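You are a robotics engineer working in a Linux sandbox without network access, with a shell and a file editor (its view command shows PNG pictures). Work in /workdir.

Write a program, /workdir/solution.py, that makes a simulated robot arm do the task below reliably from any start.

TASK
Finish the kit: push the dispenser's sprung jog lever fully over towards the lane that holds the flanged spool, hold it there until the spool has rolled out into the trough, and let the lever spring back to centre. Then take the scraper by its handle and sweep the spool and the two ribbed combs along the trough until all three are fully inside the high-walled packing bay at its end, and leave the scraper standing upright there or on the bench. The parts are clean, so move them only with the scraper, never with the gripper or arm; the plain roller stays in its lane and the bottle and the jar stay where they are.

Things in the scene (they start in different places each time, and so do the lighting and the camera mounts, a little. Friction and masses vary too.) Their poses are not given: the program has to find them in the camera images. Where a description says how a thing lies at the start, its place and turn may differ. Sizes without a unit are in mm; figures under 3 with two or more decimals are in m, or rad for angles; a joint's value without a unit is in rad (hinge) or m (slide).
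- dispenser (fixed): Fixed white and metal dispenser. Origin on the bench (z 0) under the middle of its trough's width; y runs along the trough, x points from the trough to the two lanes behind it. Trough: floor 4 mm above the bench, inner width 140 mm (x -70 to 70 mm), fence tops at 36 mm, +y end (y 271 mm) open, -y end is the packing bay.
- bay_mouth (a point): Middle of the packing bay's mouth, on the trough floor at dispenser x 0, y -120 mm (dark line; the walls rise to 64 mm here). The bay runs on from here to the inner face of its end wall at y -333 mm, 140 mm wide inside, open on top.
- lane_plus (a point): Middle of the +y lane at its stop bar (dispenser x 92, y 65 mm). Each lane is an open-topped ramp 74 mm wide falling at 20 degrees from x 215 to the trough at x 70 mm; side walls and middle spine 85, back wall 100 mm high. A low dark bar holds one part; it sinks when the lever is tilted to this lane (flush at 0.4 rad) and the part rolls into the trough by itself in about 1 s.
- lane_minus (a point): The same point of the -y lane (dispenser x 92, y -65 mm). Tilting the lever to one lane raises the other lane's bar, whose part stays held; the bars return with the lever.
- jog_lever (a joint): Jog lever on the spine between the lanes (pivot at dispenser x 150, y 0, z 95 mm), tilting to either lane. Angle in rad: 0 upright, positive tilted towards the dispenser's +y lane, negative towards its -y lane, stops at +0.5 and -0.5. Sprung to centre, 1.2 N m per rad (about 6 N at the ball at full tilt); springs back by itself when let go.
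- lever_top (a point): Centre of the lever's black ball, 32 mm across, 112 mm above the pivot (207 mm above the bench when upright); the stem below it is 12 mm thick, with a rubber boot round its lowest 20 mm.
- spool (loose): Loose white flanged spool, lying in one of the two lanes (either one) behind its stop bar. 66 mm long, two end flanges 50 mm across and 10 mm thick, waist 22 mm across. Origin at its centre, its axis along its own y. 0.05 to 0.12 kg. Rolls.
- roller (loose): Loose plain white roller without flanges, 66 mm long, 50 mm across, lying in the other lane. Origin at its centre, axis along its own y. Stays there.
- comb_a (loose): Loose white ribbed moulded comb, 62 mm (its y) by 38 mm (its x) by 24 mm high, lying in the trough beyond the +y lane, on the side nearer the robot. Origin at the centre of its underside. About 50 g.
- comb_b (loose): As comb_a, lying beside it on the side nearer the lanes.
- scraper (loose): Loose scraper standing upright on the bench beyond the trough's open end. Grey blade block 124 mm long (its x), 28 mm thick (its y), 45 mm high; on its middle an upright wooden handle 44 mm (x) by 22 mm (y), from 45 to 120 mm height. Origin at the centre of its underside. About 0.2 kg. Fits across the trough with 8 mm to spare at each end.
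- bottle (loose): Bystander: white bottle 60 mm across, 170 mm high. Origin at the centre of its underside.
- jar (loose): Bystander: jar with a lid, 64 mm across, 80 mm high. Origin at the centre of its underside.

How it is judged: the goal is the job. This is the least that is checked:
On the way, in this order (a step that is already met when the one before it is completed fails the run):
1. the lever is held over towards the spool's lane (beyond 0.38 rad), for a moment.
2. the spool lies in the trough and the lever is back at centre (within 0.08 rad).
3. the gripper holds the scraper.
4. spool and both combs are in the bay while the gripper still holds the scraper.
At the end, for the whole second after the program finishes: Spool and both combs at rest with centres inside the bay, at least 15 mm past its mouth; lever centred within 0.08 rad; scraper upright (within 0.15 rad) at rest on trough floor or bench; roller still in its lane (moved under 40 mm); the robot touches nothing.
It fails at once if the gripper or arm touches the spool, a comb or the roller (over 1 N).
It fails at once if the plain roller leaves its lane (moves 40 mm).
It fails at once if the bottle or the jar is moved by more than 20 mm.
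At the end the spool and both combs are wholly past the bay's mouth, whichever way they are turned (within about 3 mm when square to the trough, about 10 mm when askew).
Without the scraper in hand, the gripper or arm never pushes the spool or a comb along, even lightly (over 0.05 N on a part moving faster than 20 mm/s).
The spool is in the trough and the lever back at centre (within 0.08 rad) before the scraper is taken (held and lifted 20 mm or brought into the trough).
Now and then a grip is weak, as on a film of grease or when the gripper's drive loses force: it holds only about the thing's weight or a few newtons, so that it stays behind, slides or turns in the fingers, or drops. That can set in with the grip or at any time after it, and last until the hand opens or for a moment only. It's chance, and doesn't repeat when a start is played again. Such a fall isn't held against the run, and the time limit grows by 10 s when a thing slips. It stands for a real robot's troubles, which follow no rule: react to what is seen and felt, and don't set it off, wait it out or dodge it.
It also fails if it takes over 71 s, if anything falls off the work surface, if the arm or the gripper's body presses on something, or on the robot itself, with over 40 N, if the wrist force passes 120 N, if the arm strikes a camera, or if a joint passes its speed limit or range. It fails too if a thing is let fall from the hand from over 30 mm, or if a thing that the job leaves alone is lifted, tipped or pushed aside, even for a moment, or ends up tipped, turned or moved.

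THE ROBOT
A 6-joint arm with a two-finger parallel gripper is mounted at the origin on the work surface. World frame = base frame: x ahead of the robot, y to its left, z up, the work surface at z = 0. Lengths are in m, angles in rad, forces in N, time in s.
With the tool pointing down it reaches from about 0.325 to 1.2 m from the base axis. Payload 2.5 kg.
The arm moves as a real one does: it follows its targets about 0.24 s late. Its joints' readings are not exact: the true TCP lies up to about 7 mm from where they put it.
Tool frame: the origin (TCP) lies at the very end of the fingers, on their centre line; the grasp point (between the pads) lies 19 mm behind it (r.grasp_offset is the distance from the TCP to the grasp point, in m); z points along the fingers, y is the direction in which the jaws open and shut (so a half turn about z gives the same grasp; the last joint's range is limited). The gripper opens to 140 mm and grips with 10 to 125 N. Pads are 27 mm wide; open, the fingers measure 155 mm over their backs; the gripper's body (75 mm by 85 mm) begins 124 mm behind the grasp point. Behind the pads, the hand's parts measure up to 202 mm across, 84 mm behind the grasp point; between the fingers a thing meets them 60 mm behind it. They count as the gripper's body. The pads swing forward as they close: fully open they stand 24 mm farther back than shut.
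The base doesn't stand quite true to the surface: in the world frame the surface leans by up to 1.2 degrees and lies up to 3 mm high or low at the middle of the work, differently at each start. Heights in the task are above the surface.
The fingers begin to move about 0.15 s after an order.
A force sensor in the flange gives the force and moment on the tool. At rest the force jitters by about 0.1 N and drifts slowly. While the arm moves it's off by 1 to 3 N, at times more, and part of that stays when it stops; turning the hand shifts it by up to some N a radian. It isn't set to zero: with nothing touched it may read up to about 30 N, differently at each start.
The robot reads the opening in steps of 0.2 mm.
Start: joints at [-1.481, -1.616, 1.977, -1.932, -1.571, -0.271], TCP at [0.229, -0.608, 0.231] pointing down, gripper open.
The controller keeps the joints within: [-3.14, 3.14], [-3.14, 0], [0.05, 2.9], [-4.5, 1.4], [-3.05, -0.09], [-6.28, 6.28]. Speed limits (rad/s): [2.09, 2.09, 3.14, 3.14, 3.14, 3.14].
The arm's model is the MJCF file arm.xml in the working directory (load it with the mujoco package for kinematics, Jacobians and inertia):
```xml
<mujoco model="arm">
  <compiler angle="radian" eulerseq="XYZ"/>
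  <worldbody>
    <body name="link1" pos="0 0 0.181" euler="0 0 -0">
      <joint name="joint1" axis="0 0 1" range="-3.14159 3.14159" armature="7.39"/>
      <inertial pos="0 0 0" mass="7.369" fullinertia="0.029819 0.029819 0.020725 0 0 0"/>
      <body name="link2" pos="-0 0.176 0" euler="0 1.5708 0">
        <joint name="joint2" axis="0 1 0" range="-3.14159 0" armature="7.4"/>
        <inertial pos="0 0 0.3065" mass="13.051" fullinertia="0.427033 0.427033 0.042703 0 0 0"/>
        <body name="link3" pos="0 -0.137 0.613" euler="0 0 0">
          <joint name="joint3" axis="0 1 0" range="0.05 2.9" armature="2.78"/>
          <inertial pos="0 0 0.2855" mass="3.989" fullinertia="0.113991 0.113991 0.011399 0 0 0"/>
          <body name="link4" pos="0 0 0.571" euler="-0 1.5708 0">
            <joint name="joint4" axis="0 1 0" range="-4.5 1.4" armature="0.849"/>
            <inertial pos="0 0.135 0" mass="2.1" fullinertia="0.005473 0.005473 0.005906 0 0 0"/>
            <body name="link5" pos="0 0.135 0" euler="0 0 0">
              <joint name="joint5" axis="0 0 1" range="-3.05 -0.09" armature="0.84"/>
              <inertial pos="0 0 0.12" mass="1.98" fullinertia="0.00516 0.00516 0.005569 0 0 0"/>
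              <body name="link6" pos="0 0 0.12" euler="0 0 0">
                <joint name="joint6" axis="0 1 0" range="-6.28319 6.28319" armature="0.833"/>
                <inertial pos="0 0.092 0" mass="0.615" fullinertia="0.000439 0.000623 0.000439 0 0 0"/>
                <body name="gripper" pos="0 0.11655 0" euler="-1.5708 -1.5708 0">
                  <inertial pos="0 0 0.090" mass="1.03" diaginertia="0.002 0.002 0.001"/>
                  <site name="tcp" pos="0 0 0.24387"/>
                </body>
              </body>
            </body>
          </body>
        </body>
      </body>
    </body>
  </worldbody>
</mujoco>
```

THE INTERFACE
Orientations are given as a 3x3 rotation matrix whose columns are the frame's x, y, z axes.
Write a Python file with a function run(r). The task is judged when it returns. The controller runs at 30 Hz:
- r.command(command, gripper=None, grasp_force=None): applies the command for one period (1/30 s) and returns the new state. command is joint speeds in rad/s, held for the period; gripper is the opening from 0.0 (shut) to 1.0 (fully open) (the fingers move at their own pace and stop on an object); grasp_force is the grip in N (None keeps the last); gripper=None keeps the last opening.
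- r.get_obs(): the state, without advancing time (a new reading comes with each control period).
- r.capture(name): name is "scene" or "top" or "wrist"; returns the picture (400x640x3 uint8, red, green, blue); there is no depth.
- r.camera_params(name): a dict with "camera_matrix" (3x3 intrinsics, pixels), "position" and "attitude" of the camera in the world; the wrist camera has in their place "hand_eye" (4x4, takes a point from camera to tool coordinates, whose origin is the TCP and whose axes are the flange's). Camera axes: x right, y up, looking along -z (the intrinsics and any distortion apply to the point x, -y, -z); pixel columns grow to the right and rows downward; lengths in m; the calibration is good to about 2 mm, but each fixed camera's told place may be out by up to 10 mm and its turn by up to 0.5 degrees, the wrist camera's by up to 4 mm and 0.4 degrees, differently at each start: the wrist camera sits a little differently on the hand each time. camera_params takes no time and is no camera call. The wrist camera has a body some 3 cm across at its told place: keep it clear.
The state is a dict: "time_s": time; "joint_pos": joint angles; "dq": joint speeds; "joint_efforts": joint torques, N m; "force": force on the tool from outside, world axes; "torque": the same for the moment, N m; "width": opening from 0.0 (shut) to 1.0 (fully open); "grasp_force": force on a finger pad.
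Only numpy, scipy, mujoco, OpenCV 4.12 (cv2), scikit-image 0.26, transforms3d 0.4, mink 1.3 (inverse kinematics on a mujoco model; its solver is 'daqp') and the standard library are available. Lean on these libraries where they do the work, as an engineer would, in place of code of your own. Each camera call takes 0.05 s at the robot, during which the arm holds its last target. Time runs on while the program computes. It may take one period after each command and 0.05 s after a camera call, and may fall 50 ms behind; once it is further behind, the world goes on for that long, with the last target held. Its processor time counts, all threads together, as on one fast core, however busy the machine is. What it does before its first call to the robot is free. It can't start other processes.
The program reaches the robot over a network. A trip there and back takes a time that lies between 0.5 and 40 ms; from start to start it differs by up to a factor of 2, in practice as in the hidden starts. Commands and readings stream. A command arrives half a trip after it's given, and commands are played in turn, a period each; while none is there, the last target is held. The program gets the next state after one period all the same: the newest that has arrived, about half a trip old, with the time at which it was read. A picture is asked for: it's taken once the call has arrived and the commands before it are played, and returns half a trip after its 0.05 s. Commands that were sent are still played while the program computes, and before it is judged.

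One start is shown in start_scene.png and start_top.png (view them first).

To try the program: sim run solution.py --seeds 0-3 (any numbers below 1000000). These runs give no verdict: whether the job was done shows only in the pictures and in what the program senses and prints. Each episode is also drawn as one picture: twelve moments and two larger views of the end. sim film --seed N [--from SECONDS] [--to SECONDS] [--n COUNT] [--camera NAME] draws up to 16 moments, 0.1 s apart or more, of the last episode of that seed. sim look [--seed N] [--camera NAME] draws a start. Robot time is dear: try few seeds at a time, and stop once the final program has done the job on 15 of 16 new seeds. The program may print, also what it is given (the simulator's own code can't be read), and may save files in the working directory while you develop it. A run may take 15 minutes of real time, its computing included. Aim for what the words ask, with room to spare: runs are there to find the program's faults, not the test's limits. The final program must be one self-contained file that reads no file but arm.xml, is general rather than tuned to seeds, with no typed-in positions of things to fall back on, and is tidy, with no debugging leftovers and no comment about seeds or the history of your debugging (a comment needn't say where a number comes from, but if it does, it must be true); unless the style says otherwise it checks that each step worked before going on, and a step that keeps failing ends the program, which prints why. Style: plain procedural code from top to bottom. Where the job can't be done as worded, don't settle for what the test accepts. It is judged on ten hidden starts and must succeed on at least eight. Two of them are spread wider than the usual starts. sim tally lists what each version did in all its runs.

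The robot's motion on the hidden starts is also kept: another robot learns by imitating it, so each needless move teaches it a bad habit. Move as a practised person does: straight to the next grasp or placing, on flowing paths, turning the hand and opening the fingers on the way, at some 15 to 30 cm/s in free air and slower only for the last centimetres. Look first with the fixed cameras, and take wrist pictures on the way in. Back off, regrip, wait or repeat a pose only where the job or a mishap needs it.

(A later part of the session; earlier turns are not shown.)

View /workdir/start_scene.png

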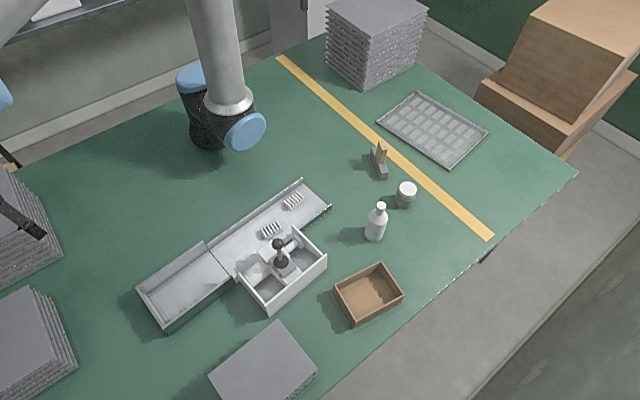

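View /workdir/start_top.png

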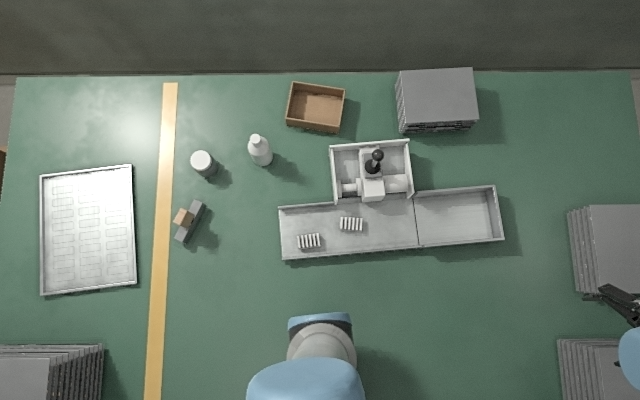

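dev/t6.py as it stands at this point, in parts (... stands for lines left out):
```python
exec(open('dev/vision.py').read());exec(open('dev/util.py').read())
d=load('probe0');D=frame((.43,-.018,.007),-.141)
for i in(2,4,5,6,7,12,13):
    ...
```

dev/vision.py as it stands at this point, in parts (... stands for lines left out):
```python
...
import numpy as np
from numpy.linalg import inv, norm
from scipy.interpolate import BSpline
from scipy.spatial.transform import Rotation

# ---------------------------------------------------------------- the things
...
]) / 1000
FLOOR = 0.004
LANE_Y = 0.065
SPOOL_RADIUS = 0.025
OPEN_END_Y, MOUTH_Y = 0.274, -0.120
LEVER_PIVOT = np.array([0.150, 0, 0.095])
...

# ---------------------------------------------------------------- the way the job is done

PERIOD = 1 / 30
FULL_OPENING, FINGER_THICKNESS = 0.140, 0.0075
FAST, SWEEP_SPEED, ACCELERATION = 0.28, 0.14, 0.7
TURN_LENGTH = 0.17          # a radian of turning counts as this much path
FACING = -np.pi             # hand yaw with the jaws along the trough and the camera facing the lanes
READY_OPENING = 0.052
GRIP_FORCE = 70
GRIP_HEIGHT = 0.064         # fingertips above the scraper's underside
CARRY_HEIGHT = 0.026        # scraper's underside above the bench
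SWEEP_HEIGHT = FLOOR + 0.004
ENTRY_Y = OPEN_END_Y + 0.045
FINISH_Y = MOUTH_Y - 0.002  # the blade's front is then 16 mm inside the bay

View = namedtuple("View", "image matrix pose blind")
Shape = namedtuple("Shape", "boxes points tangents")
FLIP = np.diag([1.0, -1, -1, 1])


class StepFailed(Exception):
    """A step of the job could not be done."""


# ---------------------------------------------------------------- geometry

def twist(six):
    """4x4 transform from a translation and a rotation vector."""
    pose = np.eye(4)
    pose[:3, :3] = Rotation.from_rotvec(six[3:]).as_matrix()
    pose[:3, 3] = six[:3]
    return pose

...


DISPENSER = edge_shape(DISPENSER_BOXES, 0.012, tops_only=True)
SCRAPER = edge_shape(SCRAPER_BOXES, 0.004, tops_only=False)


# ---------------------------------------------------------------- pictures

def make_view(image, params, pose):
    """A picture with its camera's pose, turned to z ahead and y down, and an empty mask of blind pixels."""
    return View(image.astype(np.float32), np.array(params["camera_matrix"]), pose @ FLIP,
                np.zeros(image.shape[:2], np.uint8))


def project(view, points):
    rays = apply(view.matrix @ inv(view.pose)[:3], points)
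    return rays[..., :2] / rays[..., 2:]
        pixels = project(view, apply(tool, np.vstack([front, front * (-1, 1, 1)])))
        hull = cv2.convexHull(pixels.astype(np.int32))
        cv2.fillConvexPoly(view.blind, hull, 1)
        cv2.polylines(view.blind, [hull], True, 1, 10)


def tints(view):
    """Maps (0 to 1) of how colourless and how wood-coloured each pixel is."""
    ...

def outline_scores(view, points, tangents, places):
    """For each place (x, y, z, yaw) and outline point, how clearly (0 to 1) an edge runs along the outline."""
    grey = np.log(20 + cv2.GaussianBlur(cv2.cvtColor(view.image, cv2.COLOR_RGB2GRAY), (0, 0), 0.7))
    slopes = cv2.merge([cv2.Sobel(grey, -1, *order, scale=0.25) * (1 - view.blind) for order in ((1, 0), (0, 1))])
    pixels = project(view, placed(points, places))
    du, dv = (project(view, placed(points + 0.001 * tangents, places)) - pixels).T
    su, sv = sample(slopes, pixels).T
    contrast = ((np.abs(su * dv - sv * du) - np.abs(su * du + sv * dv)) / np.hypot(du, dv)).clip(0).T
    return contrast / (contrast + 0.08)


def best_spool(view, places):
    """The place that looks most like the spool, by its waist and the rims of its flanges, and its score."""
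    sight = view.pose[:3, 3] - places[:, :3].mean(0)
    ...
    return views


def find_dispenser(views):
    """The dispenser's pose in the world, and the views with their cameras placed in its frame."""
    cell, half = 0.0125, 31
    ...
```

```bash
cd /workdir; export OMP_NUM_THREADS=1 OPENBLAS_NUM_THREADS=1; cat > dev/mock3.py <<'E'
from mock import *
from mont import mont
def w(s,n): [s.tick() for _ in range(n)]
def go(s,e,v=.14,lim=12):
    e=np.array(e,float);n=max(1,int(max(np.linalg.norm((e-s.p)[:3]),abs(e[3]-s.p[3])*.1)/v*30))
    for p in list(np.linspace(s.p,e,n+1)[1:])+[e]*(12 if e[1]<-.12 else 4):
      s.p=p;s.tick()
      if np.linalg.norm(s.F()[:2])>lim: s.p=s.d.qpos[:4].copy();return False
    return True
M.go=go
def spool(s):
  a=s.d.xmat[2].reshape(3,3)[:,1];return *s.d.qpos[4:6],np.arctan(-a[0]/a[1])
WP=np.array([(x,y) for b in B if b[1,2]>.05 for x in np.linspace(b[0,0],b[1,0],30) for y in np.linspace(b[0,1],b[1,1],40)])
def clear(x,y,a):
  l=((WP[:,0]-x)+1j*(WP[:,1]-y))*np.exp(-1j*a);return np.hypot((abs(l.real)-.062).clip(0),(abs(l.imag)-.014).clip(0)).min()
def tele(s,p): s.p=np.array(p,float);s.f1=s.p.copy();s.f2=s.p.copy();s.d.qpos[:4]=p;s.d.qvel[:4]=0;w(s,15)
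def back(s,y,z,a=0,x=0): s.go([s.p[0],s.p[1]+.004,s.p[2],s.p[3]],.1,99);s.go([*s.p[:2],.07,s.p[3]],.1,99);w(s,5);tele(s,[x,y,.07,a]);s.go([x,y,z,a],.2,99);w(s,6)
def hook(s):
  s.go([s.p[0],s.p[1]+.006,s.p[2],s.p[3]],.1,99);tele(s,[0,s.p[1],.09,0])
  x,y,a=spool(s)
  c=[(x-d*np.cos(a),y-d*np.sin(a)) for d in sorted(np.arange(-.05,.056,.002),key=lambda d:abs(d-min(x*np.cos(a),.036)))];c=[p for p in c if clear(*p,a)>.004]
  if not c: s.log+='X';return False
  bx,by=c[0];tele(s,[bx,by,.06,a]);s.go([bx,by,.0397,a],.05,99);w(s,12)
  d=max(0,x-.025)
  if d>.005: s.go([bx-d*(1+.44*np.cos(a)**2),by-.44*d*np.sin(a)*np.cos(a),.0397,a],.06)
  s.go([*s.p[:2],.043,s.p[3]],.05,99)
  if abs(a)<.8: ok=s.go([np.clip(s.p[0],-.01,.0),s.p[1]-.03,.043,0],.08) and s.go([0,s.p[1]-.01,.043,0]) and s.go([0,-.24,.043,0])
  else: ok=s.go([np.clip(s.p[0],-.02,.02),-.24,.043,a])
  s.log+='H' if ok else 'h';return True
def sweep(s,pl,z=.008,end=-.122):
  if s.p[1]>-.06:
    if not(s.go([0,s.p[1]-.01,z,pl]) and s.go([0,-.07,z,pl])):return False
  return s.go([0,end,z,0],.08)
def trial(a):
  seed,thr,pl=a;s=M(seed,(-.02,.064));s.log='';y=.3
  if s.x0>.04: hook(s);back(s,.3,.008)
  elif s.x0>thr: s.log+='P';back(s,s.d.qpos[5]+.07,.033);sweep(s,pl,.033,-.2);back(s,.3,.008)
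  ok=sweep(s,pl);first=ok
  for t in(0,.5,-.5,.7,-.7,0):
    if ok:break
    s.log+='j';y=s.p[1]+.012+.062*abs(np.sin(s.p[3]-t))
    if spool(s)[1]>-.2 and hook(s): back(s,y,.008,t)
    else: back(s,y,.008,t)
    if t: s.go([0,max(y-.09,-.1),.008,t],.07)
    ok=sweep(s,0)
  return ok and s.ok(),(int(s.side),int(np.digitize(s.x0,[-.02,0,.01,.02,.03,.04]))),first,s.draw(),s.log
if __name__=='__main__':
 with Pool(4) as P:
  for thr,pl in((1,0),(1,-.15),(.015,-.15)):
      R=P.map(trial,[(i,thr,pl) for i in range(600)])
      print(thr,pl,'jam/fail/n',{k:f"{sum(not r[2] for r in R if r[1]==k)}/{sum(not r[0] for r in R if r[1]==k)}/{sum(r[1]==k for r in R)}" for k in sorted({r[1] for r in R})},sum(not r[2] for r in R),[r[4] for r in R if not r[0]],flush=True)
      if (thr,pl)==(1,-.15):cv2.imwrite('dev/m.png',mont([r[3] for r in R if not r[0]][:32],4))
E
time timeout 900 python dev/mock3.py
```

View /workdir/dev/m.png

```text
1 0 jam/fail/n {(-1, 1): '1/0/77', (-1, 2): '2/0/22', (-1, 3): '3/2/27', (-1, 4): '2/0/36', (-1, 5): '4/1/45', (-1, 6): '1/0/86', (1, 0): '3/0/43', (1, 1): '15/5/70', (1, 2): '10/3/49', (1, 3): '6/1/48', (1, 4): '8/1/44', (1, 5): '11/0/35', (1, 6): '0/0/18'} 66 ['jHjjjjj', 'jHjjjjj', 'jhjhjhjhjhjh', 'jHjjjjj', 'jhjhjhjhjhjh', 'jH', 'jHjjjjj', 'jHjjjjj', 'jHjjjjj', 'jHjjjjj', 'jHjjjjj', 'jHjjjjj', 'jHjjjjj']
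1 -0.15 jam/fail/n {(-1, 1): '0/0/77', (-1, 2): '0/0/22', (-1, 3): '0/0/27', (-1, 4): '3/0/36', (-1, 5): '6/1/45', (-1, 6): '0/0/86', (1, 0): '1/0/43', (1, 1): '4/2/70', (1, 2): '4/0/49', (1, 3): '5/0/48', (1, 4): '2/0/44', (1, 5): '16/3/35', (1, 6): '0/0/18'} 41 ['jHjhjhjhjhjh', 'jHjjjjj', 'jHjHjH', 'jHjHjH', 'jhjHjhjhjhjh', 'jhjhjhjhjhjh']
0.015 -0.15 jam/fail/n {(-1, 1): '0/0/77', (-1, 2): '0/0/22', (-1, 3): '0/0/27', (-1, 4): '0/0/36', (-1, 5): '0/0/45', (-1, 6): '0/0/86', (1, 0): '1/0/43', (1, 1): '4/2/70', (1, 2): '4/0/49', (1, 3): '2/0/48', (1, 4): '0/0/44', (1, 5): '0/0/35', (1, 6): '0/0/18'} 11 ['jHjjjjj', 'jhjHjhjhjhjh']
WARNING: Linesearch objective is not convex


real	2m37.370s
user	9m11.046s
sys	0m23.484s
```

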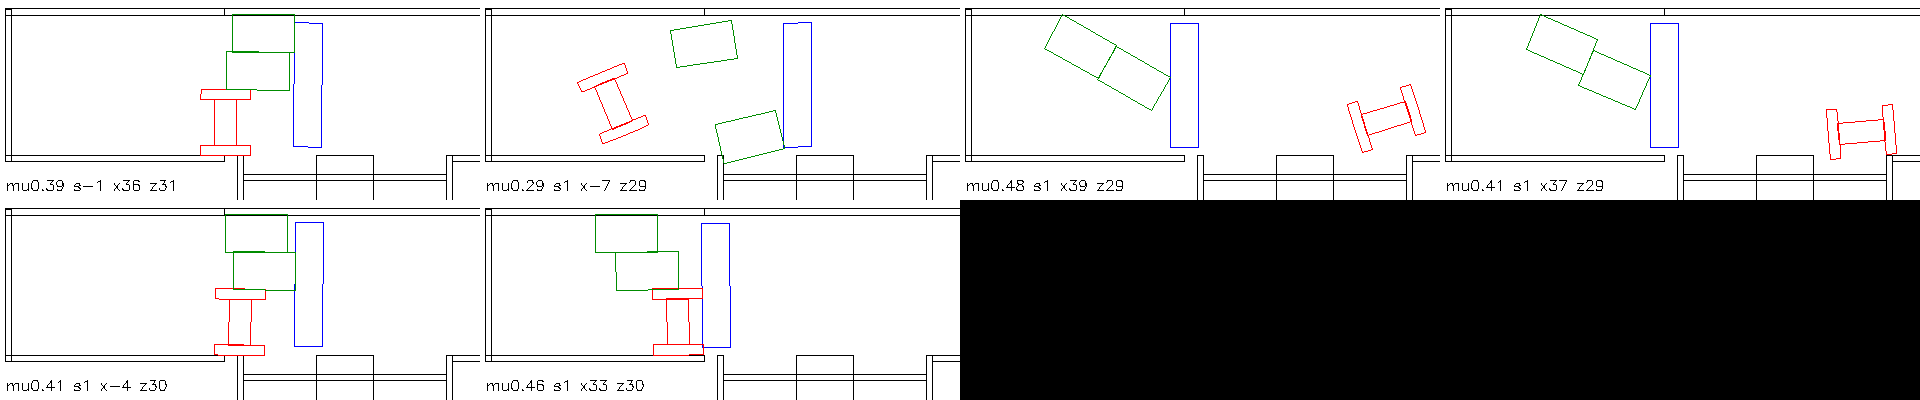

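```bash
cd /workdir; export OMP_NUM_THREADS=1 OPENBLAS_NUM_THREADS=1; python - <<'E'
v=open('dev/vision.py').read();t=open('dev/task.py').read()
def cut(s,a,b,new):
    i=s.index(a);j=s.index(b,i) if b else len(s);return s[:i]+new+s[j:]
v=cut(v,"PERIOD = 1 / 30","View = named",'''PERIOD = 1 / 30
LAG = 0.11                  # the arm follows like two first-order lags of this time constant
FULL_OPENING, READY_OPENING, FINGER_THICKNESS = 0.140, 0.052, 0.0075
FAST, SWEEP_SPEED, ACCELERATION = 0.28, 0.12, 0.7
TURN_LENGTH = 0.17          # a radian of turning counts as this much path
FACING = -np.pi             # hand yaw with the jaws along the trough and the camera facing the lanes
GRIP_FORCE = 60
GRIP_HEIGHT = 0.064         # fingertips above the scraper's underside
BLOCKED_FORCE = 9
# Heights of the scraper's underside above the bench.
OVER_FLOOR, OVER_BENCH, OVER_COMBS, OVER_FENCE, OVER_SPOOL = 0.008, 0.026, 0.037, 0.050, 0.064
SLANT = -0.15               # the blade's lane-side end leads, which steers the parts away from the lanes
LANE_SIDE_X = 0.022         # a spool beyond this could be squeezed into a lane's mouth by the combs
START_Y = OPEN_END_Y + 0.005
FINISH_Y = MOUTH_Y - 0.002  # the blade's front is then 16 mm inside the bay

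''')
v=v.replace("SPOOL_RADIUS = 0.025","SPOOL_RADIUS, WAIST_RADIUS, SPOOL_HALF_LENGTH = 0.025, 0.011, 0.033")
v=v.replace('"image matrix pose blind"','"image slopes matrix pose blind"').replace("from scipy.spatial","from scipy.signal import lfilter\nfrom scipy.spatial")
v=v.replace('''could not be done."""
''','''could not be done."""


class Slipped(Exception):
    """The scraper has moved in the fingers, or the grip has gone slack."""


class Blocked(Exception):
    """The scraper has met resistance."""
''')
v=cut(v,"    return View(image.astype","def project",'''    image = image.astype(np.float32)
    grey = np.log(20 + cv2.GaussianBlur(cv2.cvtColor(image, cv2.COLOR_RGB2GRAY), (0, 0), 0.7))
    slopes = cv2.merge([cv2.Sobel(grey, -1, *order, scale=0.25) for order in ((1, 0), (0, 1))])
    return View(image, slopes, np.array(params["camera_matrix"]), pose @ FLIP, np.zeros(grey.shape, np.uint8))


''')
v=v.replace("[hull], True, 1, 10)\n","[hull], True, 1, 10)\n    view.slopes[view.blind > 0] = 0\n")
v=cut(v,"    grey = np.log(20 + cv2.GaussianBlur(cv2.cvtColor(view.image","    pixels = project(view, placed","")
v=v.replace("sample(slopes, pixels)","sample(view.slopes, pixels)")
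v=cut(v,"def best_spool","def find_dispenser",'''def best_spool(view, xs, ys, z, yaws):
    """The place (x, y, z, yaw) that looks most like the spool, by its waist and its flanges' rims, and its score."""
    outline = [(WAIST_RADIUS, turn, y) for turn in (-np.pi / 2, np.pi / 2) for y in np.linspace(-0.016, 0.016, 4)]
    outline += [(SPOOL_RADIUS, turn, y) for y in (-0.023, 0.023, -0.033, 0.033) for turn in (-1.0, -0.6, 0.6, 1.0)]
    radius, turn, y = np.transpose(outline)
    found = []
    for yaw in yaws:
        eye = apply(inv(frame((np.mean(xs), np.mean(ys), z), yaw)), view.pose[:3, 3])
        angle = np.arctan2(eye[0], eye[2]) + turn
        points = np.c_[radius * np.sin(angle), y, radius * np.cos(angle)]
        tangents = np.c_[np.cos(angle), 0 * y, -np.sin(angle)]
        tangents[radius == WAIST_RADIUS] = 0, 1, 0
        places = lattice(xs, ys, [z], [yaw]).reshape(-1, 4)
        strokes = outline_scores(view, points, tangents, places).reshape(len(places), 6, 4).mean(2)
        scores = np.average(np.sqrt(strokes), 1, (2, 2, 2, 2, 1, 1)) ** 2
        found.append((places[scores.argmax()], scores.max()))
    return max(found, key=lambda candidate: candidate[1])


def spool_in_lane(view, side):
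    """Score for the spool lying behind the stop bar of the +y (side 1) or -y (side -1) lane."""
    ys = side * LANE_Y + np.linspace(-0.006, 0.006, 9)
    return best_spool(view, np.linspace(0.104, 0.112, 9), ys, 0.045, (-0.06, 0, 0.06))[1]


def spool_in_trough(view, y, y_range, yaw_range):
    """Place (x, y, z, yaw) of the spool on the trough's floor near y, or None if it is not seen there."""
    height = FLOOR + SPOOL_RADIUS
    (x, y, _, yaw), _ = best_spool(view, np.arange(-0.045, 0.068, 0.003), y + np.arange(-y_range, y_range, 0.003),
                                   height, np.arange(-yaw_range, yaw_range + 0.01, 0.2))
    nearby = np.linspace(-0.003, 0.003, 7)
    place, score = best_spool(view, x + nearby, y + nearby, height, yaw + np.array([-0.08, 0, 0.08]))
    print('  spool', place, round(score, 2))#DBG
    return place if score > 0.36 else None


# ---------------------------------------------------------------- the fixed cameras

def fixed_view(r, name):
    params = r.camera_params(name)
    pose = frame(params["position"])
    pose[:3, :3] = params["attitude"]
    return make_view(r.capture(name), params, pose)


''')
t=t.replace("work_frame=frame(dispenser[:3, 3], untwist(dispenser)[5]), velocity=np.zeros(4))","work_frame=frame(dispenser[:3, 3], untwist(dispenser)[5]), velocity=np.zeros(4),\n        scraper_offset=np.array([0, 0, -GRIP_HEIGHT]))")
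t=cut(t,"def plan(","def look(",'''def plan(arm, *waypoints):
    """One hand pose per period on a smooth path that continues the present motion, rounds the waypoints,
    slows for bends and stops on the last waypoint."""
    first = np.array(waypoints[0])
    control = [(*arm.pose, first[4]), *waypoints]
    speed = distances([np.zeros(4), arm.velocity])[-1]
    if speed > 0.03:
        lead = min(0.12, 0.4 * norm(first[:3] - arm.pose[:3]) / speed)
        control.insert(1, (*(arm.pose + lead * arm.velocity), first[4]))
    degree = min(2, len(control) - 1)
    knots = np.r_[[0] * degree, np.linspace(0, 1, len(control) - degree + 1), [1] * degree]
    curve = BSpline(knots, np.array(control), degree)(np.linspace(0, 1, 25 * len(control)))
    length = distances(curve)
    heading = np.gradient(curve[:, :3], length, axis=0)
    bend = norm(np.gradient(heading, length, axis=0), axis=1).clip(1e-3, 1e3)
    squared = np.r_[np.minimum(curve[:, 4] ** 2, ACCELERATION / bend)[:-1], 0]
    braking = 2 * ACCELERATION * length
    squared = np.minimum.accumulate((squared + braking)[::-1])[::-1] - braking
    done = [0.0]
    while done[-1] < length[-1]:
        allowed = max(np.interp(done[-1] + speed * PERIOD / 2, length, squared), 1e-4) ** 0.5
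        speed = min(speed + ACCELERATION * PERIOD, allowed)
        done.append(done[-1] + speed * PERIOD)
    return np.transpose([np.interp(done[1:], length, column) for column in curve.T[:4]])


def lagged(path):
    """The poses that the hand really passes through when it is sent along the path."""
    keep = np.exp(-PERIOD / LAG)
    return path[0] + lfilter([(1 - keep) ** 2], [1, -2 * keep, keep ** 2], path - path[0], axis=0)


def follow(arm, path, until=lambda: False):
    """Move along the path, breaking off without slowing when `until` says so. Returns what is left of it."""
    while len(path) and not until():
        step(arm, path[0])
        path = path[1:]
    return path


def halt(arm, recoil=0.0):
    """Pull the target, which runs ahead, back to the hand, and further back by `recoil` seconds of travel."""
    for pose in np.linspace(arm.pose, hand_pose(arm) - recoil * arm.velocity, 3)[1:]:
        step(arm, pose)
    step(arm, arm.pose)


def touch_down(arm, way, depth):
    """Follow the waypoints, then sink slowly by at most `depth` until something is felt. Returns whether it was."""
    x, y, z, yaw = way[-1][:4] if way else arm.pose
    path = plan(arm, *way, (x, y, z - 0.001, yaw, 0.014), (x, y, z - depth, yaw, 0.014))
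    path = follow(arm, np.vstack([path] + [path[-1]] * 6), lambda: hand_pose(arm)[2] < z + 0.003)
    felt = []

    def touching():
        felt.append(force(arm)[2])
        return len(felt) > 4 and felt[-1] - np.median(felt) > 3

    touched = len(follow(arm, path, touching)) > 0
    print('  touch', touched, (hand_pose(arm)[2] + arm.scraper_offset[2]) * 1000, np.round(felt, 1))#DBG
    halt(arm)
    return touched


''')
t=t.replace("A waypoint or path row adds a speed.","A waypoint adds a speed to it.")
t=t.replace("(0.42, 0.05), (0.47, 0.02), (0.6, 0.02)","(0.4, 0.06), (0.45, 0.016), (0.6, 0.016)")
t=cut(t,"def spool_in_trough",None,'''def release_spool(arm, views):
    """Hold the lever at its stop until the spool has left its lane. Returns that lane's side."""
    def lead_of_plus_lane(view):
        print('  lanes', np.array([spool_in_lane(view, 1), spool_in_lane(view, -1)]))#DBG
        return spool_in_lane(view, 1) - spool_in_lane(view, -1)

    lead = sum(map(lead_of_plus_lane, views))
    side = 1 if lead > 0 else -1
    arm.opening = 0.0
    lookout = (0.13, -0.17, 0.215 if side > 0 else 0.245, FACING, FAST)
    path = follow(arm, plan(arm, lookout, *way_to_lever(arm, side)), lambda: arm.pose[1] > -0.09)
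    lead += 2 * lead_of_plus_lane(look(arm))
    if abs(lead) < 0.1:
        raise StepFailed("the spool could not be told from the roller")
    if side * lead < 0:
        side = -side
        path = plan(arm, *way_to_lever(arm, side))
    for _ in range(3):
        path = follow(arm, path, lambda: side * arm.velocity[1] > 0 and side * arm.pose[1] > -0.015)
        free = force(arm)
        if len(follow(arm, path, lambda: side * hand_pose(arm)[1] > 0.022 and norm(force(arm) - free) > 10)):
            halt(arm, recoil=0.04)
        for _ in range(4):
            view = look(arm)
            print('  lane', spool_in_lane(view, side))#DBG
            if side * lever_angle(view) > 0.42 and spool_in_lane(view, side) < 0.3:
                return side
            wait(arm, 0.3)
        follow(arm, plan(arm, lever_waypoint(side, 0.2, 0.1), lever_waypoint(side, -0.3, 0.1)))
        path = plan(arm, *way_to_lever(arm, side))
    raise StepFailed("the lever did not let the spool out of its lane")


def leave_lever(arm, side, grasp):
    """Let the lever return against the fingers and head for the grasp, checking lever and spool on the way.

    Returns the spool's place and the rest of the path."""
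    x, _, z = ball_centre(0)
    way = [lever_waypoint(side, 0.25, 0.14), lever_waypoint(side, -0.05, 0.14)]
    if side > 0:
        way += [(x - 0.03, -0.055, z + 0.02, FACING, FAST), (x - 0.09, 0.0, z + 0.04, FACING, FAST)]
    else:
        way += [(x - 0.02, 0.08, z + 0.03, FACING, FAST)]
    path = plan(arm, *way, (*grasp[:2], 0.24, grasp[3], FAST), *way_down_to(grasp))
    path = follow(arm, path, lambda: -side * hand_pose(arm)[1] > 0.032 or hand_pose(arm)[2] > 0.21)
    view = look(arm)
    if abs(lever_angle(view)) > 0.08:
        raise StepFailed("the lever did not spring back")
    for _ in range(3):
        spool = spool_in_trough(view, side * LANE_Y, 0.02, 0.4)
        if spool is not None:
            return spool, path
        follow(arm, path[:9])
        path, view = path[9:], look(arm)
    raise StepFailed("the spool is not to be seen in the trough")


# ---------------------------------------------------------------- holding the scraper

def gaps(poses, half_size, points):
    """Distance in plan from a rectangle at each pose (rows) to each point (columns)."""
    local = ((points[:, 0] - poses[:, :1]) + 1j * (points[:, 1] - poses[:, 1:2])) * np.exp(-1j * poses[:, 3:4])
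    return np.hypot((np.abs(local.real) - half_size[0]).clip(0), (np.abs(local.imag) - half_size[1]).clip(0))


def grasp_pose(scraper, bystanders, near_yaw):
    """Hand pose with the jaws across the handle; higher up if the fingers would come close to the jar."""
    x, y, z = apply(scraper, (0, 0, GRIP_HEIGHT))
    pose = np.array([x, y, z, nearest(np.arctan2(scraper[1, 0], scraper[0, 0]), near_yaw, np.pi)])
    if gaps(pose[None], (0.014, READY_OPENING / 2 + FINGER_THICKNESS), bystanders).min() < BYSTANDER_RADIUS + 0.01:
        pose[2] += JAR_HEIGHT + 0.007 - GRIP_HEIGHT
    return pose


def way_down_to(pose):
    x, y, z, yaw = pose
    return [(x, y, HANDLE_TOP + 0.04, yaw, 0.2), (x, y, HANDLE_TOP - 0.01, yaw, 0.18), (x, y, z, yaw, 0.08)]


def grip_is_firm(arm):
    return abs(jaw_gap(arm) - HANDLE_THICKNESS) < 0.004 and arm.state["grasp_force"] > 0.3 * GRIP_FORCE


def open_fingers(arm):
    arm.opening = READY_OPENING
    wait(arm, 1.0, lambda: jaw_gap(arm) > READY_OPENING - 0.015)


def grip(arm, scraper):
    """Close on the handle, trying again if the grip is slack."""
    arm.scraper_offset = np.array([0, 0, scraper[2, 3] - arm.pose[2]])
    arrive(arm, 0.006)
    for _ in range(3):
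        arm.opening = 0.0
        wait(arm, 0.8, lambda: grip_is_firm(arm))
        if grip_is_firm(arm):
            return
        print('  slack', jaw_gap(arm), arm.state["grasp_force"])#DBG
        open_fingers(arm)
    raise StepFailed("the fingers did not get a firm grip on the scraper's handle")


def take_scraper(arm, path, scraper, bystanders):
    """Finish the path to the handle, correcting it by a wrist picture from just above, and grip."""
    grasp = path[-1]
    follow(arm, path, lambda: norm(arm.pose[:2] - grasp[:2]) < 0.005 and arm.pose[2] < 0.21)
    for _ in range(3):
        seen, agreement, _ = fit_edges([look(arm)], SCRAPER, scraper, (0.012, 0.012, 0.005, 0.008, 0.008, 0.08))
        print('  scraper', (untwist(seen)*1000).round(1), round(agreement, 2), grasp)#DBG
        if agreement > 0.4:
            follow(arm, plan(arm, *way_down_to(grasp_pose(seen, bystanders, grasp[3]))))
            grip(arm, seen)
            return
        wait(arm, 0.2)
    raise StepFailed("the scraper was not found under the hand")


def scraper_near_hand(arm, view):
    """The scraper as seen between the fingers: its pose, its shift from where it was gripped, and the agreement."""
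    gripped = view.pose @ FLIP @ inv(arm.hand_eye) @ FLIP @ frame(arm.scraper_offset)
    seen, agreement, _ = fit_edges([view], SCRAPER, gripped, (0.006, 0.006, 0.008, 0.02, 0.03, 0.02), (0, 1, 2))
    if agreement < 0.7:
        sideways = untwist(inv(gripped) @ seen)[1]
        for x, z in itertools.product((-0.02, 0, 0.02), (-0.01, -0.035)):
            rough, _, _ = fit_edges([view], SCRAPER, gripped @ frame((x, sideways, z)),
                                    (0.016, 0.004, 0.016, 0.03, 0.2, 0.03), (0, 4, 2))
            pose, share, _ = fit_edges([view], SCRAPER, rough, (0.005, 0.005, 0.008, 0.03, 0.05, 0.03), (0, 1, 2))
            if share > agreement + 0.05:
                seen, agreement = pose, share
    print('  inhand', (untwist(inv(gripped) @ seen)*1000).round(1), round(agreement, 2), arm.state["grasp_force"], jaw_gap(arm))#DBG
    return seen, untwist(inv(gripped) @ seen), agreement


def check_hold(arm):
    """Take a wrist picture and make sure that the scraper still sits in the fingers as it was gripped."""
    view = look(arm)
    _, shift, agreement = scraper_near_hand(arm, view)
    if not grip_is_firm(arm) or agreement < 0.35 or (np.abs(shift[[0, 2, 4]]) > (0.004, 0.007, 0.06)).any():
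        halt(arm)
        raise Slipped
    arm.scraper_offset[1] += shift[1]
    return view


def carry(arm, path, until=lambda: False):
    """Follow the path with the scraper, feeling for resistance and watching the grip. Returns the rest of the path."""
    usual, unseen = force(arm), 0.0
    while len(path) and not until():
        step(arm, path[0])
        path = path[1:]
        height = hand_pose(arm)[2] + arm.scraper_offset[2]
        unseen += PERIOD
        push = force(arm) - usual
        standing = height < FLOOR + 0.002
        usual += push * (1 if standing else 0.06)
        if not standing and max(norm(push[:2]), push[2]) > BLOCKED_FORCE:
            print('  BLOCKED', push, hand_pose(arm))#DBG
            halt(arm, recoil=0.1)
            arrive(arm)
            check_hold(arm)
            raise Blocked
        sweeping = in_trough(arm) and height < 2 * OVER_FLOOR
        if not grip_is_firm(arm) or (unseen > (1.3 if sweeping else 0.6) and len(path) > 8):
            check_hold(arm)
            unseen = 0.0
    return path


def regrip(arm, bystanders):
    """After a slip: stand the scraper down, let go, see where it is and take it again."""
    arrive(arm)
    scraper, _, agreement = scraper_near_hand(arm, look(arm))
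    if jaw_gap(arm) > HANDLE_THICKNESS / 2:
        lowest = apply(scraper, SCRAPER.points)[:, 2].min() - (FLOOR if in_trough(arm) else 0)
        if lowest > 0.003:
            touch_down(arm, [], min(lowest + 0.002, arm.pose[2] - GRIP_HEIGHT + 0.004))
        open_fingers(arm)
        wait(arm, 0.2)
        scraper, shift, agreement = scraper_near_hand(arm, look(arm))
        if agreement > 0.6:
            follow(arm, plan(arm, (*grasp_pose(scraper, bystanders, arm.pose[3]), 0.1)))
            grip(arm, scraper)
            return
    open_fingers(arm)
    x, y, _, yaw = arm.pose
    follow(arm, plan(arm, (x, y, 0.26, yaw, FAST)))
    arrive(arm, 0.01)
    span = np.arange(-0.2, 0.2, 0.005)
    scraper = find_scraper([look(arm)], lattice(x + span, y + span, [FLOOR / 2])[:, :, 0])
    grasp = grasp_pose(scraper, bystanders, FACING)
    take_scraper(arm, plan(arm, (*grasp[:2], 0.24, grasp[3], FAST), *way_down_to(grasp)), scraper, bystanders)


# ---------------------------------------------------------------- sweeping

def blade_at(arm, x, y, z, turn=0.0, speed=FAST):
    """The waypoint that puts the middle of the blade's underside there, turned from square to the trough."""
    yaw = FACING + turn
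    return (*apply(frame((x, y, z), yaw), -arm.scraper_offset), yaw, speed)


def straight_up(arm, z):
    return (*arm.pose[:2], z - arm.scraper_offset[2], arm.pose[3], FAST)


def in_trough(arm):
    return abs(arm.pose[0]) < 0.05 and arm.pose[1] < START_Y + 0.01


def room_left(arm, path, bystanders):
    """The least room, beyond a safety margin, that scraper and hand have on the path."""
    poses = lagged(path)[::2]
    underside = poses[:, 2:3] + arm.scraper_offset[2]
    to_walls = gaps(poses, BLADE_HALF, WALL_TOPS) - 0.005
    to_things = gaps(poses, BLADE_HALF, bystanders) - BYSTANDER_RADIUS
    to_things -= np.minimum(0.018, to_things[0] - 0.002)
    hand_to_things = gaps(poses, (0.02, 0.065), bystanders) - BYSTANDER_RADIUS
    return min(to_walls[underside < WALL_TOPS[:, 2] + 0.006].min(initial=1),
               to_things[underside < bystanders[:, 2] + 0.01].min(initial=1),
               hand_to_things[poses[:, 2:3] + 0.05 < bystanders[:, 2]].min(initial=1))


def way_from_bench(arm, z, bystanders):
    """Waypoints of the lowest, straightest clear way into the trough's open end at blade height z."""
    x, y, _, yaw = arm.pose
    detours = [(x + reach * np.cos(angle), y + reach * np.sin(angle), turn)
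               for reach in (0.05, 0.11) for angle in np.arctan2(START_Y + 0.06 - y, -x) + np.array([0, 0.8, -0.8, 1.6, -1.6])
               for turn in (yaw - FACING, 0.0)]
    choices = [(height, run_up, []) for height in (OVER_BENCH, OVER_FENCE) for run_up in (0.07, 0.045, 0.02, 0)]
    choices += [(height, run_up, [via]) for via in detours for height, run_up in ((OVER_BENCH, 0.05), (OVER_FENCE, 0))]
    choices += [(top + 0.025, run_up, []) for top in (JAR_HEIGHT, BOTTLE_HEIGHT) for run_up in (0, -0.012)]
    tried = []
    for height, run_up, vias in choices:
        height = max(height, z)
        way = [straight_up(arm, height - 0.015)] * (height > OVER_FENCE) + [straight_up(arm, height + 0.003)]
        way += [blade_at(arm, via_x, via_y, height, turn) for via_x, via_y, turn in vias]
        way += [blade_at(arm, 0, START_Y + run_up, height)]
        if run_up <= 0:
            way += [blade_at(arm, 0, START_Y + run_up, max(height - 0.012, z), speed=0.03)]
        way += [blade_at(arm, 0, START_Y + min(run_up, 0.015), z, speed=0.15)]
        room = room_left(arm, plan(arm, *way, blade_at(arm, 0, 0.18, z, speed=0.15)), bystanders)
        if room > 0:
            print('  way', height, run_up, vias, room, len(tried))#DBG
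            return way
        tried.append((room, way))
    room, way = max(tried, key=lambda attempt: attempt[0])
    if room < -0.012:
        raise StepFailed("there is no clear way into the trough for the scraper")
    return way


def way_to(arm, y, z, turn, over, bystanders):
    """Waypoints that bring the blade down to height z in the trough, at or behind y, passing parts at height `over`."""
    if not in_trough(arm):
        return way_from_bench(arm, z, bystanders)
    if arm.pose[1] > y - 0.012:
        return [blade_at(arm, 0, max(y, arm.pose[1]), z, turn, 0.15)]
    return [straight_up(arm, over - 0.004), blade_at(arm, 0, arm.pose[1] + 0.004, over + 0.002),
            blade_at(arm, 0, y, max(z, OVER_COMBS + 0.004), turn), blade_at(arm, 0, y, z, turn, 0.15)]


def roll_spool_clear(arm, spool):
    """Lay the blade's end on the spool's waist and roll the spool out of the lane's mouth.

    Returns the waypoints that centre the blade again, still between the flanges."""
    x, y, _, turn = spool
    across = np.array([np.cos(turn), np.sin(turn)])
    poses = np.array([(*(spool[:2] - back * across), 0, turn) for back in np.arange(0.042, 0.061, 0.002)])
    fits = gaps(poses, BLADE_HALF, WALL_TOPS[WALL_TOPS[:, 2] > OVER_FENCE]).min(1) > 0.005
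    at = poses[fits.argmax() if fits.any() else -1, :2]
    waist_top = FLOOR + SPOOL_RADIUS + WAIST_RADIUS
    way = [blade_at(arm, 0, min(y + 0.09, arm.pose[1] - 0.01), OVER_SPOOL),
           blade_at(arm, min(at[0], 0), at[1], OVER_SPOOL, turn, 0.15),
           blade_at(arm, *at, OVER_SPOOL - 0.002, turn, 0.08), blade_at(arm, *at, waist_top + 0.005, turn, 0.05)]
    if not touch_down(arm, way, 0.011):
        check_hold(arm)
        raise Blocked
    height = arm.pose[2] + arm.scraper_offset[2]
    roll = max(spool_reach(spool) - 0.052, 0.01)
    at = at - roll * (np.array([1, 0]) + WAIST_RADIUS / SPOOL_RADIUS * across[0] * across)
    follow(arm, plan(arm, blade_at(arm, *at, height - 0.0005, turn, 0.08)))
    arrive(arm, 0.004)
    return [blade_at(arm, *at, height + 0.005, turn), blade_at(arm, 0, at[1], waist_top + 0.005, speed=0.1),
            blade_at(arm, 0, at[1] - 0.012, waist_top + 0.005, speed=0.06)]


def spool_reach(spool):
    """How far the spool reaches towards the lanes."""
    return spool[0] + SPOOL_RADIUS * abs(np.cos(spool[3])) + SPOOL_HALF_LENGTH * abs(np.sin(spool[3]))


def push_spool_in(arm, search, bystanders):
    """Pass over the combs and push the spool alone deep into the bay. Returns the height at which to come back."""
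    lookout_y = min(search[0] + 0.2, START_Y)
    deep_y = MOUTH_Y - 0.075
    way = way_to(arm, lookout_y, OVER_COMBS, 0.0, OVER_SPOOL, bystanders)
    if in_trough(arm):
        carry(arm, plan(arm, *way))
        arrive(arm, 0.01)
    else:
        path = plan(arm, *way, blade_at(arm, 0, lookout_y - 0.11, OVER_COMBS))
        carry(arm, path, lambda: in_trough(arm) and hand_pose(arm)[1] < lookout_y)
    spool = spool_in_trough(check_hold(arm), *search)
    if spool is None:
        return OVER_COMBS
    if spool_reach(spool) > 0.066 and abs(spool[3]) < 0.9 and spool[1] > MOUTH_Y:
        way = roll_spool_clear(arm, spool)
        carry(arm, plan(arm, *way, blade_at(arm, 0, deep_y - 0.04, OVER_COMBS + 0.008, speed=0.15)))
        return OVER_SPOOL
    behind = min(spool[1] + 0.06, arm.pose[1] - 0.01)
    carry(arm, plan(arm, blade_at(arm, 0, behind, OVER_COMBS, SLANT, 0.18),
                    blade_at(arm, 0, behind - 0.02, OVER_COMBS, SLANT, SWEEP_SPEED),
                    blade_at(arm, 0, deep_y, OVER_COMBS, SLANT, SWEEP_SPEED)))
    return OVER_COMBS


def trough_is_empty(view):
    return True


def sweep_parts(arm, spool, bystanders):
    """Sweep everything into the bay: in one pass, or the spool first if it lies near the lanes or after a jam."""
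    spool_first, search = spool[0] > LANE_SIDE_X, (spool[1], 0.015, 0.4)
    clear_y, over, turn = START_Y, OVER_SPOOL, 0.0
    turns_after_jam, slips = [0.0, 0.5, -0.5, 0.7], 0
    while True:
        try:
            if spool_first:
                over = push_spool_in(arm, search, bystanders)
                spool_first = False
            way = way_to(arm, clear_y, OVER_FLOOR, turn, over, bystanders)
            if turn:
                way.append(blade_at(arm, 0, max(clear_y - 0.1, MOUTH_Y + 0.03), OVER_FLOOR, turn, 0.07))
            way += [blade_at(arm, 0, y, OVER_FLOOR, SLANT, SWEEP_SPEED) for y in (way[-1][1] - 0.06, MOUTH_Y + 0.05)
                    if MOUTH_Y + 0.05 <= y < way[-1][1]]
            way += [blade_at(arm, 0, FINISH_Y + ahead, OVER_FLOOR, 0.0, 0.07) for ahead in (0.012, 0)]
            carry(arm, plan(arm, *way))
            arrive(arm, 0.006)
            if trough_is_empty(check_hold(arm)):
                return
            print("A part was left behind; sweeping again.")
            clear_y = START_Y
        except Slipped:
            print("The scraper slipped; taking it again.")
            slips += 1
            if slips > 4:
                raise StepFailed("the scraper keeps slipping") from None
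            if in_trough(arm) and arm.pose[2] + arm.scraper_offset[2] < 2 * OVER_FLOOR:
                clear_y = min(clear_y, arm.pose[1])
            regrip(arm, bystanders)
            over = OVER_SPOOL
            continue
        except Blocked:
            print("The scraper is blocked; trying again.")
            if in_trough(arm):
                y = arm.pose[1]
                if arm.pose[2] + arm.scraper_offset[2] < 2 * OVER_FLOOR:
                    if y < FINISH_Y + 0.012:
                        return
                    clear_y = min(y + 0.05, START_Y)
                spool_first, search = True, (y - 0.085, 0.09, 1.6)
        if not turns_after_jam:
            raise StepFailed("the parts could not all be swept into the bay")
        over, turn = OVER_SPOOL, turns_after_jam.pop(0)


def leave_scraper(arm):
    """Stand the scraper on the floor, where it closes the bay, and draw the hand away."""
    touch_down(arm, [], OVER_FLOOR)
    standing = frame(arm.pose[:3], arm.pose[3]) @ frame(arm.scraper_offset)
    standing[2, 3] = FLOOR
    open_fingers(arm)
    follow(arm, plan(arm, (*arm.pose[:2], HANDLE_TOP + 0.05, arm.pose[3], FAST)))
    arrive(arm, 0.015)
    _, agreement, _ = fit_edges([look(arm)], SCRAPER, standing, (0.01, 0.01, 0.005, 0.02, 0.02, 0.1))
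    print('  standing', agreement)#DBG
    if agreement < 0.4:
        raise StepFailed("the scraper is not seen standing where it was put")


def run(r):
    cv2.setNumThreads(1)
    try:
        dispenser, views = find_dispenser([fixed_view(r, "top"), fixed_view(r, "scene")])
        beyond_open_end = lattice(np.arange(-0.45, 0.45, 0.005), np.arange(0.2, 0.85, 0.005), [0.0])[:, :, 0]
        scraper = find_scraper(views, beyond_open_end)
        bystanders = find_bystanders(views, scraper)
        arm = start_arm(r, dispenser)
        r.arm = arm#DBG
        print(arm.state["time_s"], bystanders.ravel())#DBG

        side = release_spool(arm, views)
        spool, path = leave_lever(arm, side, grasp_pose(scraper, bystanders, FACING))
        take_scraper(arm, path, scraper, bystanders)

        # The spool rebounds from the fence, and has come to rest only by now. The arm may hide it from above.
        at_rest = spool_in_trough(fixed_view(r, "top")._replace(pose=views[0].pose), spool[1], 0.012, 0.4)
        sweep_parts(arm, spool if at_rest is None else at_rest, bystanders)
        leave_scraper(arm)
        print("Done: the spool and both combs are in the bay, and the scraper stands at its mouth.")
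    except StepFailed as failure:
        print(f"Stopped: {failure}.")
''')
v=v.replace("tops_only=False)\n","tops_only=False)\nWALL_TOPS = DISPENSER.points[DISPENSER.points[:, 2] > FLOOR]\n")
v=v.replace("WALL_TOPS = DISPENSER.points[DISPENSER.points[:, 2] > FLOOR]","WALL_TOPS = edge_shape(DISPENSER_BOXES[1:], 0.0059, tops_only=True).points")
open('dev/main.py','w').write(v+t)
E
timeout 1500 dev/go.sh 0,6 b dev/main.py; python dev/pics.py b0
```

View /workdir/dev/m.png

```text
seed 0: stopped at 9.18 s: the force at the wrist passed 120 N (9.18 s, 0.69 s of it while the program computed)
  peaks (forces smoothed over 0.04 s; joint_speed as a share of its limit): {'wrist_N': 122.73, 'joint_speed': 0.5}
  printed:
    0.7 [0.15  0.355 0.17  0.255 0.26  0.17 ]
      lanes [0.236 0.664]
      lanes [0.316 0.483]
    t=3.06 look 0.85 [ 2.3 -5.1  2.5  2.2 -7.7 14.4] hand [  133.  -131.   245. -3078.]
      lanes [0.25  0.533]
    t=5.72 look 0.88 [ 0.5  0.6  0.8 -1.6 -1.8  0.3] hand [  150.   -32.   177. -3141.]
      lane 0.1529089322862844
      lever [-0.52  0.  ] 0.38 0.22
    t=6.58 look 0.84 [-0.5  1.2  0.3 -1.9 -1.1 -3.4] hand [  144.    41.   206. -3141.]
      lever [-0.02   0.001] 0.4 0.18
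      spool [ 0.055 -0.064  0.029  0.   ] 0.41
    t=8.44 look 0.88 [-0.9  3.4  0.9  1.1 -1.6 -0.8] hand [  -88.   429.   222. -2372.]
      scraper [-107.2  461.3    2.3    2.     1.5  814.6] 0.77 [-0.108  0.458  0.068 -2.309]
    Traceback (most recent call last):
      File "/workdir/dev/logged.py", line 996, in run
        try: _run(R)
             ~~~~^^^
      File "/workdir/dev/logged.py", line 974, in run
        take_scraper(arm, path, scraper, bystanders)
        ~~~~~~~~~~~~^^^^^^^^^^^^^^^^^^^^^^^^^^^^^^^^
      File "/workdir/dev/logged.py", line 691, in take_scraper
        follow(arm, plan(arm, *way_down_to(grasp_pose(seen, bystanders, grasp[3]))))
        ~~~~~~^^^^^^^^^^^^^^^^^^^^^^^^^^^^^^^^^^^^^^^^^^^^^^^^^^^^^^^^^^^^^^^^^^^^^^
      File "/workdir/dev/logged.py", line 489, in follow
        step(arm, path[0])
        ~~~~^^^^^^^^^^^^^^
      File "/workdir/dev/logged.py", line 434, in step
        arm.state = arm.r.command(speeds, gripper=arm.opening / FULL_OPENING, grasp_force=GRIP_FORCE)
                    ~~~~~~~~~~~~~^^^^^^^^^^^^^^^^^^^^^^^^^^^^^^^^^^^^^^^^^^^^^^^^^^^^^^^^^^^^^^^^^^^^
      File "/workdir/dev/logged.py", line 988, in command
        o=s.r.command(c,gripper=gripper,grasp_force=grasp_force); s.log.append((np.array(c),gripper,o,(s.arm.pose.copy(),s.arm.work_frame.copy()) if hasattr(s,"arm") else None)); return o
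    Over: ended
seed 6: stopped at 8.86 s: the force at the wrist passed 120 N (8.86 s, 0.82 s of it while the program computed)
  peaks (forces smoothed over 0.04 s; joint_speed as a share of its limit): {'wrist_N': 120.54, 'joint_speed': 0.46}
  printed:
    0.8917 [0.19  0.335 0.08  0.28  0.175 0.17 ]
      lanes [0.519 0.198]
      lanes [0.4   0.345]
    t=3.39 look 0.62 [ 7.8  3.3  3.4  5.2 -3.1  2.7] hand [  133.  -122.   203. -3098.]
      lanes [0.48  0.234]
    t=5.14 look 0.71 [ 1.3 -0.   1.6  1.8  4.9 -1.5] hand [  151.    29.   179. -3142.]
      lane 0.11187865915740544
      lever [0.5   0.002] 0.36 0.16
    t=6.01 look 0.78 [-0.2 -1.2  1.3  1.2  0.6 -1.4] hand [  134.   -37.   209. -3142.]
      lever [-0.01   0.002] 0.38 0.18
      spool [-0.008  0.069  0.029 -0.2  ] 0.67
    t=8.11 look 0.00 [0. 0. 0. 0. 0. 0.] hand [ -127.   372.   222. -3826.]
      scraper [-142.7  403.1   -1.4    0.2   -2.5 2388.7] 0.79 [-0.143  0.4    0.064 -3.88 ]
    Traceback (most recent call last):
      File "/workdir/dev/logged.py", line 996, in run
        try: _run(R)
             ~~~~^^^
      File "/workdir/dev/logged.py", line 974, in run
        take_scraper(arm, path, scraper, bystanders)
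        ~~~~~~~~~~~~^^^^^^^^^^^^^^^^^^^^^^^^^^^^^^^^
      File "/workdir/dev/logged.py", line 691, in take_scraper
        follow(arm, plan(arm, *way_down_to(grasp_pose(seen, bystanders, grasp[3]))))
        ~~~~~~^^^^^^^^^^^^^^^^^^^^^^^^^^^^^^^^^^^^^^^^^^^^^^^^^^^^^^^^^^^^^^^^^^^^^^
      File "/workdir/dev/logged.py", line 489, in follow
        step(arm, path[0])
        ~~~~^^^^^^^^^^^^^^
      File "/workdir/dev/logged.py", line 434, in step
        arm.state = arm.r.command(speeds, gripper=arm.opening / FULL_OPENING, grasp_force=GRIP_FORCE)
                    ~~~~~~~~~~~~~^^^^^^^^^^^^^^^^^^^^^^^^^^^^^^^^^^^^^^^^^^^^^^^^^^^^^^^^^^^^^^^^^^^^
      File "/workdir/dev/logged.py", line 988, in command
        o=s.r.command(c,gripper=gripper,grasp_force=grasp_force); s.log.append((np.array(c),gripper,o,(s.arm.pose.copy(),s.arm.work_frame.copy()) if hasattr(s,"arm") else None)); return o
    Over: ended
seed 0 drawn, picture: /workdir/pics/film_24_0.png
seed 6 drawn, picture: /workdir/pics/film_24_6.png
2 run
Traceback (most recent call last):
  File "/workdir/dev/pics.py", line 6, in <module>
    d=pickle.load(open(f'data/{n}.pkl','rb'))
                  ~~~~^^^^^^^^^^^^^^^^^^^^^^
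FileNotFoundError: [Errno 2] No such file or directory: 'data/b0.pkl'
```

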